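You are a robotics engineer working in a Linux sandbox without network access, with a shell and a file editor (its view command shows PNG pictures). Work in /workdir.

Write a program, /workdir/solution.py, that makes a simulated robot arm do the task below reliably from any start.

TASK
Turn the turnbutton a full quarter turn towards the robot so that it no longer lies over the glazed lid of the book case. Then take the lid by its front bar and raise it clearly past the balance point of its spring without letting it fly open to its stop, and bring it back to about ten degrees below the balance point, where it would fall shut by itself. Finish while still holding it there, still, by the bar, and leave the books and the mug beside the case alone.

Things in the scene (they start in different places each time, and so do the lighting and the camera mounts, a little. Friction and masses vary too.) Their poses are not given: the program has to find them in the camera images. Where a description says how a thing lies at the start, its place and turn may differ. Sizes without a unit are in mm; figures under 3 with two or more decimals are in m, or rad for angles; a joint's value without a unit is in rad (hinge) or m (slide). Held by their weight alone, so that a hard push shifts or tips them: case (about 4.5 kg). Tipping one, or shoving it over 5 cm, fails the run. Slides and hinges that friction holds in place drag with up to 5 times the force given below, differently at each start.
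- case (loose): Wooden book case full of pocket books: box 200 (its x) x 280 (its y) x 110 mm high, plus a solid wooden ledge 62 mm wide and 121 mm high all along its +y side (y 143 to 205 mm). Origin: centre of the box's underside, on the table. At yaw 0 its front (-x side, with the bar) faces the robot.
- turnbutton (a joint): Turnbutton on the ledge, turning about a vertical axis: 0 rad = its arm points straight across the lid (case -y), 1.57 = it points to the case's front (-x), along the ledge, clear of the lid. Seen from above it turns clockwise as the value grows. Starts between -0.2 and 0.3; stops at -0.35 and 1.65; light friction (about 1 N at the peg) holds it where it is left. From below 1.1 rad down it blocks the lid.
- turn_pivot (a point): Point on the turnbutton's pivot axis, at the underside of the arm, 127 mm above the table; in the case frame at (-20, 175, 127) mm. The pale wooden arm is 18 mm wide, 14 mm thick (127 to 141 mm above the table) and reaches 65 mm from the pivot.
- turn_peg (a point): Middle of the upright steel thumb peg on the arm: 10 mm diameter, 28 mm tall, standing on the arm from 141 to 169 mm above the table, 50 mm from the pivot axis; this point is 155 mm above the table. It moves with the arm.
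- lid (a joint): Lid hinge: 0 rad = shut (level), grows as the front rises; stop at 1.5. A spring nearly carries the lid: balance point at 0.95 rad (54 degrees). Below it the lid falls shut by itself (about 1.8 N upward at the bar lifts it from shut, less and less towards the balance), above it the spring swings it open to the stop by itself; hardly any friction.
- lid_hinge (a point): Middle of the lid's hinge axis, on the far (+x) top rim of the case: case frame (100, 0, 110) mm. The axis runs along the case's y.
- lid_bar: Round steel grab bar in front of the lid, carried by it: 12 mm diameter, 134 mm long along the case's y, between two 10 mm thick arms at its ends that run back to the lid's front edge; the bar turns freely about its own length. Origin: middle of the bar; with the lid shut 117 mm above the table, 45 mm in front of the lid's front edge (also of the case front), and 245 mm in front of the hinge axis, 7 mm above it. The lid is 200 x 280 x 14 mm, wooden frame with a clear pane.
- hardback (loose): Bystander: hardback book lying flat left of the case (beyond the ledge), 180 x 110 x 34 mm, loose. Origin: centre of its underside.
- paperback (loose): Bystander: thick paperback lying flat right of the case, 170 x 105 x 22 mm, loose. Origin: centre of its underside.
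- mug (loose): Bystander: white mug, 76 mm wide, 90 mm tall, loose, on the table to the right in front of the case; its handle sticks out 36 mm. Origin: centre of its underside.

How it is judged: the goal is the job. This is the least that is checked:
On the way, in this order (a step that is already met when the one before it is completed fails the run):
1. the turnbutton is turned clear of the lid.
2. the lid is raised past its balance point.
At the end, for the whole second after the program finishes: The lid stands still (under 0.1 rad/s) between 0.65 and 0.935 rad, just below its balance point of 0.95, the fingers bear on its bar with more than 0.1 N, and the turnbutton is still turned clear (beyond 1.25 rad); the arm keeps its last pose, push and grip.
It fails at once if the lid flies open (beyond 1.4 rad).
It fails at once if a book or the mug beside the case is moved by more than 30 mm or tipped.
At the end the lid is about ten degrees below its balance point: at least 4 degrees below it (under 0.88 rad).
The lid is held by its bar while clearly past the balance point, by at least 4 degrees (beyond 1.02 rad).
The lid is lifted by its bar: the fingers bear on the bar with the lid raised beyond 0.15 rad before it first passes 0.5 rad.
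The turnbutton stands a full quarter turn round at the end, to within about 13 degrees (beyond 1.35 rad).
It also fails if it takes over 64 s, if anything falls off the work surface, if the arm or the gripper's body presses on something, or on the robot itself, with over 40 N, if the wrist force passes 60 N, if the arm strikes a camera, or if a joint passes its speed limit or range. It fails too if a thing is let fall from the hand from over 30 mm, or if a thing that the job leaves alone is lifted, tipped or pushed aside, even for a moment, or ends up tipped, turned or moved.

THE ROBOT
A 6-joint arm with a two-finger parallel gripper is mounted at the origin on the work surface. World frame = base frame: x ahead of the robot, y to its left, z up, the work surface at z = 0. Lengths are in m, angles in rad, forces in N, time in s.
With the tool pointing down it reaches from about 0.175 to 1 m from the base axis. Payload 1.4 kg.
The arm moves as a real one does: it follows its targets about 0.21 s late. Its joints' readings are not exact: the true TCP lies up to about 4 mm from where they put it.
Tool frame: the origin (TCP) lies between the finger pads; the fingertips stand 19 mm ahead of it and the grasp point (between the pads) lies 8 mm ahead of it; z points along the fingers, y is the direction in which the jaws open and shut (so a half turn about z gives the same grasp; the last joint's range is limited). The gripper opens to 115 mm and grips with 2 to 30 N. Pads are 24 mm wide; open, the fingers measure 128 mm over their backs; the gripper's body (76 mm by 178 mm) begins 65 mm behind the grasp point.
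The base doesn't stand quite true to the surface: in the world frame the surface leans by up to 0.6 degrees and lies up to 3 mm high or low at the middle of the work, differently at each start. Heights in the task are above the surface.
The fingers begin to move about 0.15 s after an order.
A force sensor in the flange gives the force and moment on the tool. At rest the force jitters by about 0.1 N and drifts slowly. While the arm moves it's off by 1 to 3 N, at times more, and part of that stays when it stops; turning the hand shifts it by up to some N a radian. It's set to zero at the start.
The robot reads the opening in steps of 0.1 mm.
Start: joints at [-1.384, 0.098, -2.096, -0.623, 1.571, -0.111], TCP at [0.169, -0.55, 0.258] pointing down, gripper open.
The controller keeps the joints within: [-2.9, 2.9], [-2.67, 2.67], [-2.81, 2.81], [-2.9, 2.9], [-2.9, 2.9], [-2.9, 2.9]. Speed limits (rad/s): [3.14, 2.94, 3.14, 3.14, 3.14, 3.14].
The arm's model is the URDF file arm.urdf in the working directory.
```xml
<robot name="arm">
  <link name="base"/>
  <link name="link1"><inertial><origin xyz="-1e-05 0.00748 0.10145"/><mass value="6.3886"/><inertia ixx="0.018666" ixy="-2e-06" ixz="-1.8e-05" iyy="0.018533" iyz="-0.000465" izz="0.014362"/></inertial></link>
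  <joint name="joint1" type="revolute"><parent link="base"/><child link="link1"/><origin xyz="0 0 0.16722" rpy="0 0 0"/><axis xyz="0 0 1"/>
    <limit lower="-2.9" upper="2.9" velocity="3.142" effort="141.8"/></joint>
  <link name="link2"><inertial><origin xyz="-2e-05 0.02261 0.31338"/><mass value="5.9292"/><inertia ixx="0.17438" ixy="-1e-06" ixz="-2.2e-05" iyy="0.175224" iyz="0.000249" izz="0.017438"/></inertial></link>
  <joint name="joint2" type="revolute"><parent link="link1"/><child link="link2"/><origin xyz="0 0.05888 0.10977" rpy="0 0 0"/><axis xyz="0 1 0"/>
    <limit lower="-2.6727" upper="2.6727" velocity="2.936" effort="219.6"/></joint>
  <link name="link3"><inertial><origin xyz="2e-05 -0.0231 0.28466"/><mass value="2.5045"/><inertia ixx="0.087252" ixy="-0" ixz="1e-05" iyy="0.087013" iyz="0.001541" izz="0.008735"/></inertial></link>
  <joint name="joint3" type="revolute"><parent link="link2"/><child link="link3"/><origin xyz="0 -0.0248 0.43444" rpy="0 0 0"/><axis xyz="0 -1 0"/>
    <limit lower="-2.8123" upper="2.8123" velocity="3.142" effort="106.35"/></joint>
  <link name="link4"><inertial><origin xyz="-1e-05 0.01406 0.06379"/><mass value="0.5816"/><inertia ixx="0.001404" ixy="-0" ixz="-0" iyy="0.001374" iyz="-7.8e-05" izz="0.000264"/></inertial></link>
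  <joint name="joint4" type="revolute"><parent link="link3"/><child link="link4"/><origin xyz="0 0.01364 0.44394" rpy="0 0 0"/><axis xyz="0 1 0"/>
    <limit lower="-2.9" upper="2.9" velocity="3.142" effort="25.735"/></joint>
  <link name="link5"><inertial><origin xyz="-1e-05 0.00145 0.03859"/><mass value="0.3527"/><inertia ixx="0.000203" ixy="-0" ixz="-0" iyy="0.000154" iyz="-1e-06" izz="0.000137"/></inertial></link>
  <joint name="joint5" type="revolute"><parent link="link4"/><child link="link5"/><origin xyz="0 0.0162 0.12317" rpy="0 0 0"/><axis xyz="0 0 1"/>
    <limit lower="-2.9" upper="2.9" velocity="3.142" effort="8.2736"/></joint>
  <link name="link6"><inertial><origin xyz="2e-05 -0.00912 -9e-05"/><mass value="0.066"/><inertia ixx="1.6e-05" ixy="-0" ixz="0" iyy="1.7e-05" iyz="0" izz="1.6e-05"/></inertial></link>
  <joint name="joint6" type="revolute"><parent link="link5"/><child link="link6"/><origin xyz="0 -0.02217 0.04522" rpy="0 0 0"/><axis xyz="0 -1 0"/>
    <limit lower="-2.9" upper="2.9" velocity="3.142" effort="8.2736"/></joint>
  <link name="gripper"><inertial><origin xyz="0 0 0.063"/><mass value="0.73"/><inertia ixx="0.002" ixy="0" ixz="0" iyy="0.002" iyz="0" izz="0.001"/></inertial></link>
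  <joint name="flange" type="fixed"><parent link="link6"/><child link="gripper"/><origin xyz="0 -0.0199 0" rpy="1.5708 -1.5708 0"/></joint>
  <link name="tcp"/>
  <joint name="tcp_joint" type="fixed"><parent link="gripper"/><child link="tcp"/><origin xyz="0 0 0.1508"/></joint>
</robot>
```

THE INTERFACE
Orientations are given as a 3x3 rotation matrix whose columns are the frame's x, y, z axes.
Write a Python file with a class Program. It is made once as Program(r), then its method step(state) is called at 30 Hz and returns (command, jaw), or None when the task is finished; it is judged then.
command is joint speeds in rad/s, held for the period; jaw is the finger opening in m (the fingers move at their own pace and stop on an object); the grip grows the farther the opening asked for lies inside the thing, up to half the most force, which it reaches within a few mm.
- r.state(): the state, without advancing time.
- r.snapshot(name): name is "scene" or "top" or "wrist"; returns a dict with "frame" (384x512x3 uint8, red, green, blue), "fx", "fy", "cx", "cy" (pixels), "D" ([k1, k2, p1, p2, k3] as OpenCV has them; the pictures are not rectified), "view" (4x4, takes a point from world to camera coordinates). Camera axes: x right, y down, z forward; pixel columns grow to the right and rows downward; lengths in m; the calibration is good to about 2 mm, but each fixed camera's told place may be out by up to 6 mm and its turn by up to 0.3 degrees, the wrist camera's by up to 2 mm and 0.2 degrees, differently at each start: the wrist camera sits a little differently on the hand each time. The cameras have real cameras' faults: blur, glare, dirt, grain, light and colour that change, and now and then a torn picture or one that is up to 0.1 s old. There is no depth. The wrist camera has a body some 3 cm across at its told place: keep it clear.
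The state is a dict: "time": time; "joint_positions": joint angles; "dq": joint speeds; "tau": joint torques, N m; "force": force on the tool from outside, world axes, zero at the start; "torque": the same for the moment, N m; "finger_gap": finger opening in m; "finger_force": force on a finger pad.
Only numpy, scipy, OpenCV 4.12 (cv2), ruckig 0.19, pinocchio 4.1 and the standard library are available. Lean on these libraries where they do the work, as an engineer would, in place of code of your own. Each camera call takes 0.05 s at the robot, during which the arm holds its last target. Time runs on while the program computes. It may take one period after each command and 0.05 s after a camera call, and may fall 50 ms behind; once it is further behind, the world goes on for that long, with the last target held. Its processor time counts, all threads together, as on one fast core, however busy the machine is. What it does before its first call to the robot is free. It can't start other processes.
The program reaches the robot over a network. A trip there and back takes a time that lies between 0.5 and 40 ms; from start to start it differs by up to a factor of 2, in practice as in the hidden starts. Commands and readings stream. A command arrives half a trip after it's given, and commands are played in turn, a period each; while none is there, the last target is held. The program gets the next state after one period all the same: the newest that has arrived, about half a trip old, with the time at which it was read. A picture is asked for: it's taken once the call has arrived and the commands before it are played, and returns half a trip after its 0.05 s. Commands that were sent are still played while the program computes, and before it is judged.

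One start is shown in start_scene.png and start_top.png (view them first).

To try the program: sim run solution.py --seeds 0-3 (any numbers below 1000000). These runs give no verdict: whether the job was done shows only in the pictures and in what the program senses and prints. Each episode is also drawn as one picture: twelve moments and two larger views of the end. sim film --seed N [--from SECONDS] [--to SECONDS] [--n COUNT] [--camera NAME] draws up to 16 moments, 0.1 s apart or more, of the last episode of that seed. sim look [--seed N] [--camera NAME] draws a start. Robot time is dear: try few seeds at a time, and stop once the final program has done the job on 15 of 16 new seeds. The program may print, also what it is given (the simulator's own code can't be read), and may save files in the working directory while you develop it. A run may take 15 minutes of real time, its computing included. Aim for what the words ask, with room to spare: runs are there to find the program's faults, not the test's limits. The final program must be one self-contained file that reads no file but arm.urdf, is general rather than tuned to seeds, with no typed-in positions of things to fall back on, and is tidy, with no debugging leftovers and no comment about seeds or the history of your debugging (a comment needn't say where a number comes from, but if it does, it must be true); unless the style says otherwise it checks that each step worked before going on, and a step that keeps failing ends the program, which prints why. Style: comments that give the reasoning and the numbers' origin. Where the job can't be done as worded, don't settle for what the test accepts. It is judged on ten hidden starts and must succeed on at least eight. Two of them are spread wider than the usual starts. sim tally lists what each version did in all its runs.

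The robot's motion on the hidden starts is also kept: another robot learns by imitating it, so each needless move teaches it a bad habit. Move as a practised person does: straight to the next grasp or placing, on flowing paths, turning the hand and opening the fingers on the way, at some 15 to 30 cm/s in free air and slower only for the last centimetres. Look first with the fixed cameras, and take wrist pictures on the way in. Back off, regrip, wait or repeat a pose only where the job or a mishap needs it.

View /workdir/start_scene.png

View /workdir/start_top.png

```bash
cd /workdir; ls -la; sim --help; sim run --help; sim look --help; sim film --help; nproc; python3 -V; python3 -c "import matplotlib"
```

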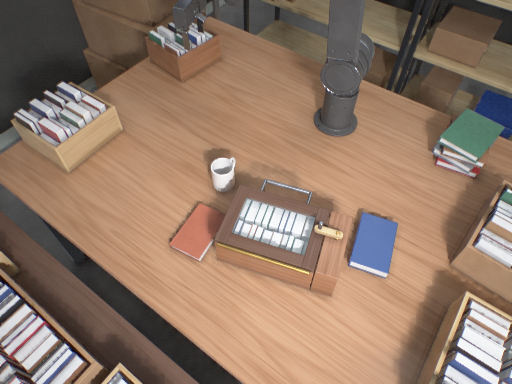

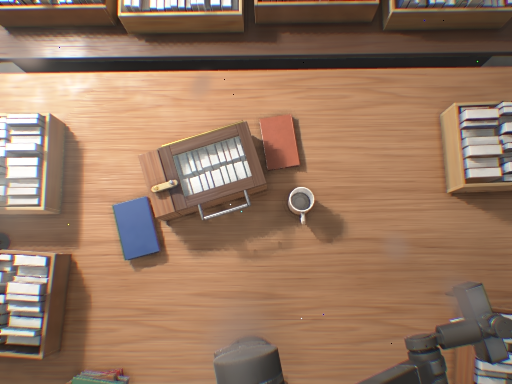

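```text
total 540
drwxr-xr-x  3 agent agent   4096 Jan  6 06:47 .
drwxr-xr-x 23 root  root    4096 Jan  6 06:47 ..
-rw-r--r--  1 agent agent   3050 Jan  1  1970 arm.urdf
drwxr-xr-x  2 agent agent   4096 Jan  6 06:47 pics
-rw-r--r--  1 agent agent 320345 Jan  1  1970 start_scene.png
-rw-r--r--  1 agent agent 212207 Jan  1  1970 start_top.png
usage: sim [-h] {run,look,film,tally} ...

positional arguments:
  {run,look,film,tally}

options:
  -h, --help            show this help message and exit
usage: sim run [-h] [--seeds SEEDS] [--film] program

positional arguments:
  program

options:
  -h, --help     show this help message and exit
  --seeds SEEDS
  --film
usage: sim look [-h] [--seed SEED] [--camera CAMERA]

options:
  -h, --help       show this help message and exit
  --seed SEED
  --camera CAMERA
usage: sim film [-h] [--seed SEED] [--from START] [--to STOP] [--n N]
                [--camera CAMERA]

options:
  -h, --help       show this help message and exit
  --seed SEED
  --from START
  --to STOP
  --n N
  --camera CAMERA
4
Python 3.13.15
Traceback (most recent call last):
  File "<string>", line 1, in <module>
    import matplotlib
ModuleNotFoundError: No module named 'matplotlib'
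```

```bash
cd /workdir; mkdir -p dev data; cat > dev/grab.py <<'E'
import numpy as np, pickle, time, os
class Program:
    def __init__(s, r):
        s.r=r
        d={n:r.snapshot(n) for n in ("scene","top","wrist")}
        d['state']=r.state()
        k=len([f for f in os.listdir('data') if f.startswith('g')])
        pickle.dump(d,open('data/g%d_%d.pkl'%(k,os.getpid()),'wb'))
        np.set_printoptions(precision=4,suppress=True)
        for n in ("scene","top","wrist"):
            print(n,{k:v for k,v in d[n].items() if k!='frame'}, np.linalg.inv(d[n]['view']))
        print(d['state'])
    def step(s,st): return None
E
sim run dev/grab.py --seeds 0; ls data pics; sim look --seed 1; sim look --seed 1 --camera wrist; sim tally
```

```text
seed 0: ran (1.46 s)
  peaks (forces smoothed over 0.04 s; joint_speed as a share of its limit): {'wrist_N': 0.02, 'joint_speed': 0.0}
  printed:
    scene {'fx': 391.672, 'fy': 391.672, 'cx': 253.02800000000002, 'cy': 173.652, 'D': array([0., 0., 0., 0., 0.]), 'view': array([[-0.591 ,  0.8066,  0.0123,  0.3188],
           [ 0.6343,  0.4741, -0.6107, -0.2237],
           [-0.4984, -0.3531, -0.7918,  1.5595],
           [ 0.    ,  0.    ,  0.    ,  1.    ]])} [[-0.591   0.6343 -0.4984  1.1076]
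     [ 0.8066  0.4741 -0.3531  0.3995]
     [ 0.0123 -0.6107 -0.7918  1.0942]
     [ 0.      0.      0.      1.    ]]
    top {'fx': 472.0, 'fy': 472.0, 'cx': 259.41999999999996, 'cy': 197.34, 'D': array([0., 0., 0., 0., 0.]), 'view': array([[-0.0073, -1.    , -0.0043, -0.0525],
           [-0.991 ,  0.0078, -0.1338,  0.5143],
           [ 0.1339,  0.0033, -0.991 ,  1.4395],
           [ 0.    ,  0.    ,  0.    ,  1.    ]])} [[-0.0073 -0.991   0.1339  0.3166]
     [-1.      0.0078  0.0033 -0.0613]
     [-0.0043 -0.1338 -0.991   1.4951]
     [ 0.      0.      0.      1.    ]]
    wrist {'fx': 348.05600000000004, 'fy': 347.136, 'cx': 253.60399999999998, 'cy': 194.41199999999998, 'D': array([-0.0511,  0.0548, -0.    ,  0.0004, -0.0177]), 'view': array([[-0.9557, -0.2942,  0.    , -0.0091],
           [-0.281 ,  0.9128,  0.2963,  0.5102],
           [-0.0872,  0.2832, -0.9551,  0.5639],
           [ 0.    ,  0.    ,  0.    ,  1.    ]])} [[-0.9557 -0.281  -0.0872  0.1838]
     [-0.2942  0.9128  0.2832 -0.6281]
     [ 0.      0.2963 -0.9551  0.3874]
     [ 0.      0.      0.      1.    ]]
    {'time': 0.1583, 'joint_positions': array([-1.3844,  0.0979, -2.0972, -0.6224,  1.5708, -0.1114]), 'dq': array([-0.0002,  0.001 ,  0.0003, -0.0007, -0.0005,  0.0011]), 'tau': array([ -0.0495, -21.0888,  14.1476,  -2.2872,  -0.0085,   0.0056]), 'force': array([-0.2115,  0.1673, -0.2464]), 'torque': array([ 0.0031,  0.0007, -0.0013]), 'finger_force': 0.0, 'finger_gap': 0.11506000000000001}
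1 run
data:
g0_902.pkl

pics:
picture: /workdir/pics/look_1.png
picture: /workdir/pics/look_2.png
version 1, dev/grab.py: 1 runs, on seeds 0; peak wrist force 0 N, highest fall 0 mm, largest shift of a thing to be left alone 0 mm
The program as it stands hasn't run.
```

View /workdir/pics/look_1.png

View /workdir/pics/look_2.png

```bash
cd /workdir; sed -i 's/^        for n in ("scene","top","wrist"):/        for n in ():/; /print(d\[.state/d' dev/grab.py; time sim run dev/grab.py --seeds 1-11; ls -tr data pics
```

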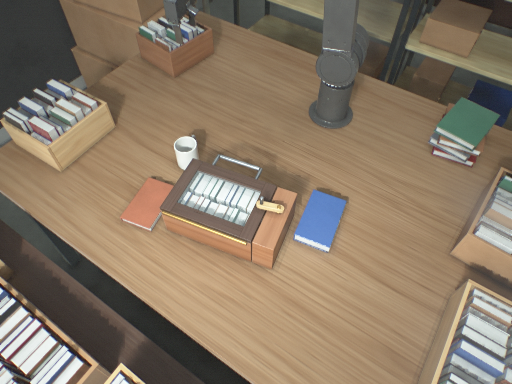

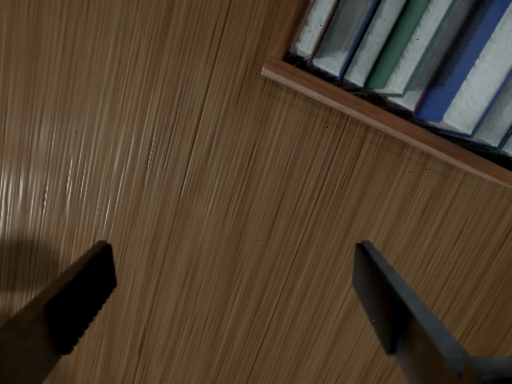

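```text
seed 1: ran (1.46 s)
  peaks (forces smoothed over 0.04 s; joint_speed as a share of its limit): {'wrist_N': 0.03, 'joint_speed': 0.0}
seed 2: ran (1.47 s)
  peaks (forces smoothed over 0.04 s; joint_speed as a share of its limit): {'wrist_N': 0.02, 'joint_speed': 0.0}
seed 3: ran (1.46 s)
  peaks (forces smoothed over 0.04 s; joint_speed as a share of its limit): {'wrist_N': 0.02, 'joint_speed': 0.0}
seed 4: ran (1.46 s)
  peaks (forces smoothed over 0.04 s; joint_speed as a share of its limit): {'wrist_N': 0.03, 'joint_speed': 0.0}
seed 5: ran (1.46 s)
  peaks (forces smoothed over 0.04 s; joint_speed as a share of its limit): {'wrist_N': 0.02, 'joint_speed': 0.0}
seed 6: ran (1.46 s)
  peaks (forces smoothed over 0.04 s; joint_speed as a share of its limit): {'wrist_N': 0.02, 'joint_speed': 0.0}
seed 7: ran (1.46 s)
  peaks (forces smoothed over 0.04 s; joint_speed as a share of its limit): {'wrist_N': 0.02, 'joint_speed': 0.0}
seed 8: ran (1.46 s)
  peaks (forces smoothed over 0.04 s; joint_speed as a share of its limit): {'wrist_N': 0.02, 'joint_speed': 0.0}
seed 9: ran (1.46 s)
  peaks (forces smoothed over 0.04 s; joint_speed as a share of its limit): {'wrist_N': 0.03, 'joint_speed': 0.0}
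seed 10: ran (1.46 s)
  peaks (forces smoothed over 0.04 s; joint_speed as a share of its limit): {'wrist_N': 0.02, 'joint_speed': 0.0}
seed 11: ran (1.46 s)
  peaks (forces smoothed over 0.04 s; joint_speed as a share of its limit): {'wrist_N': 0.01, 'joint_speed': 0.0}
11 run
pics:
look_1.png
look_2.png

data:
g0_902.pkl
g1_1257.pkl
g2_1258.pkl
g3_1259.pkl
g4_1261.pkl
g5_1957.pkl
g6_2092.pkl
g7_2095.pkl
g8_2098.pkl
g9_2612.pkl
g10_2822.pkl
g11_2825.pkl

real	0m11.140s
user	0m0.026s
sys	0m0.007s
```

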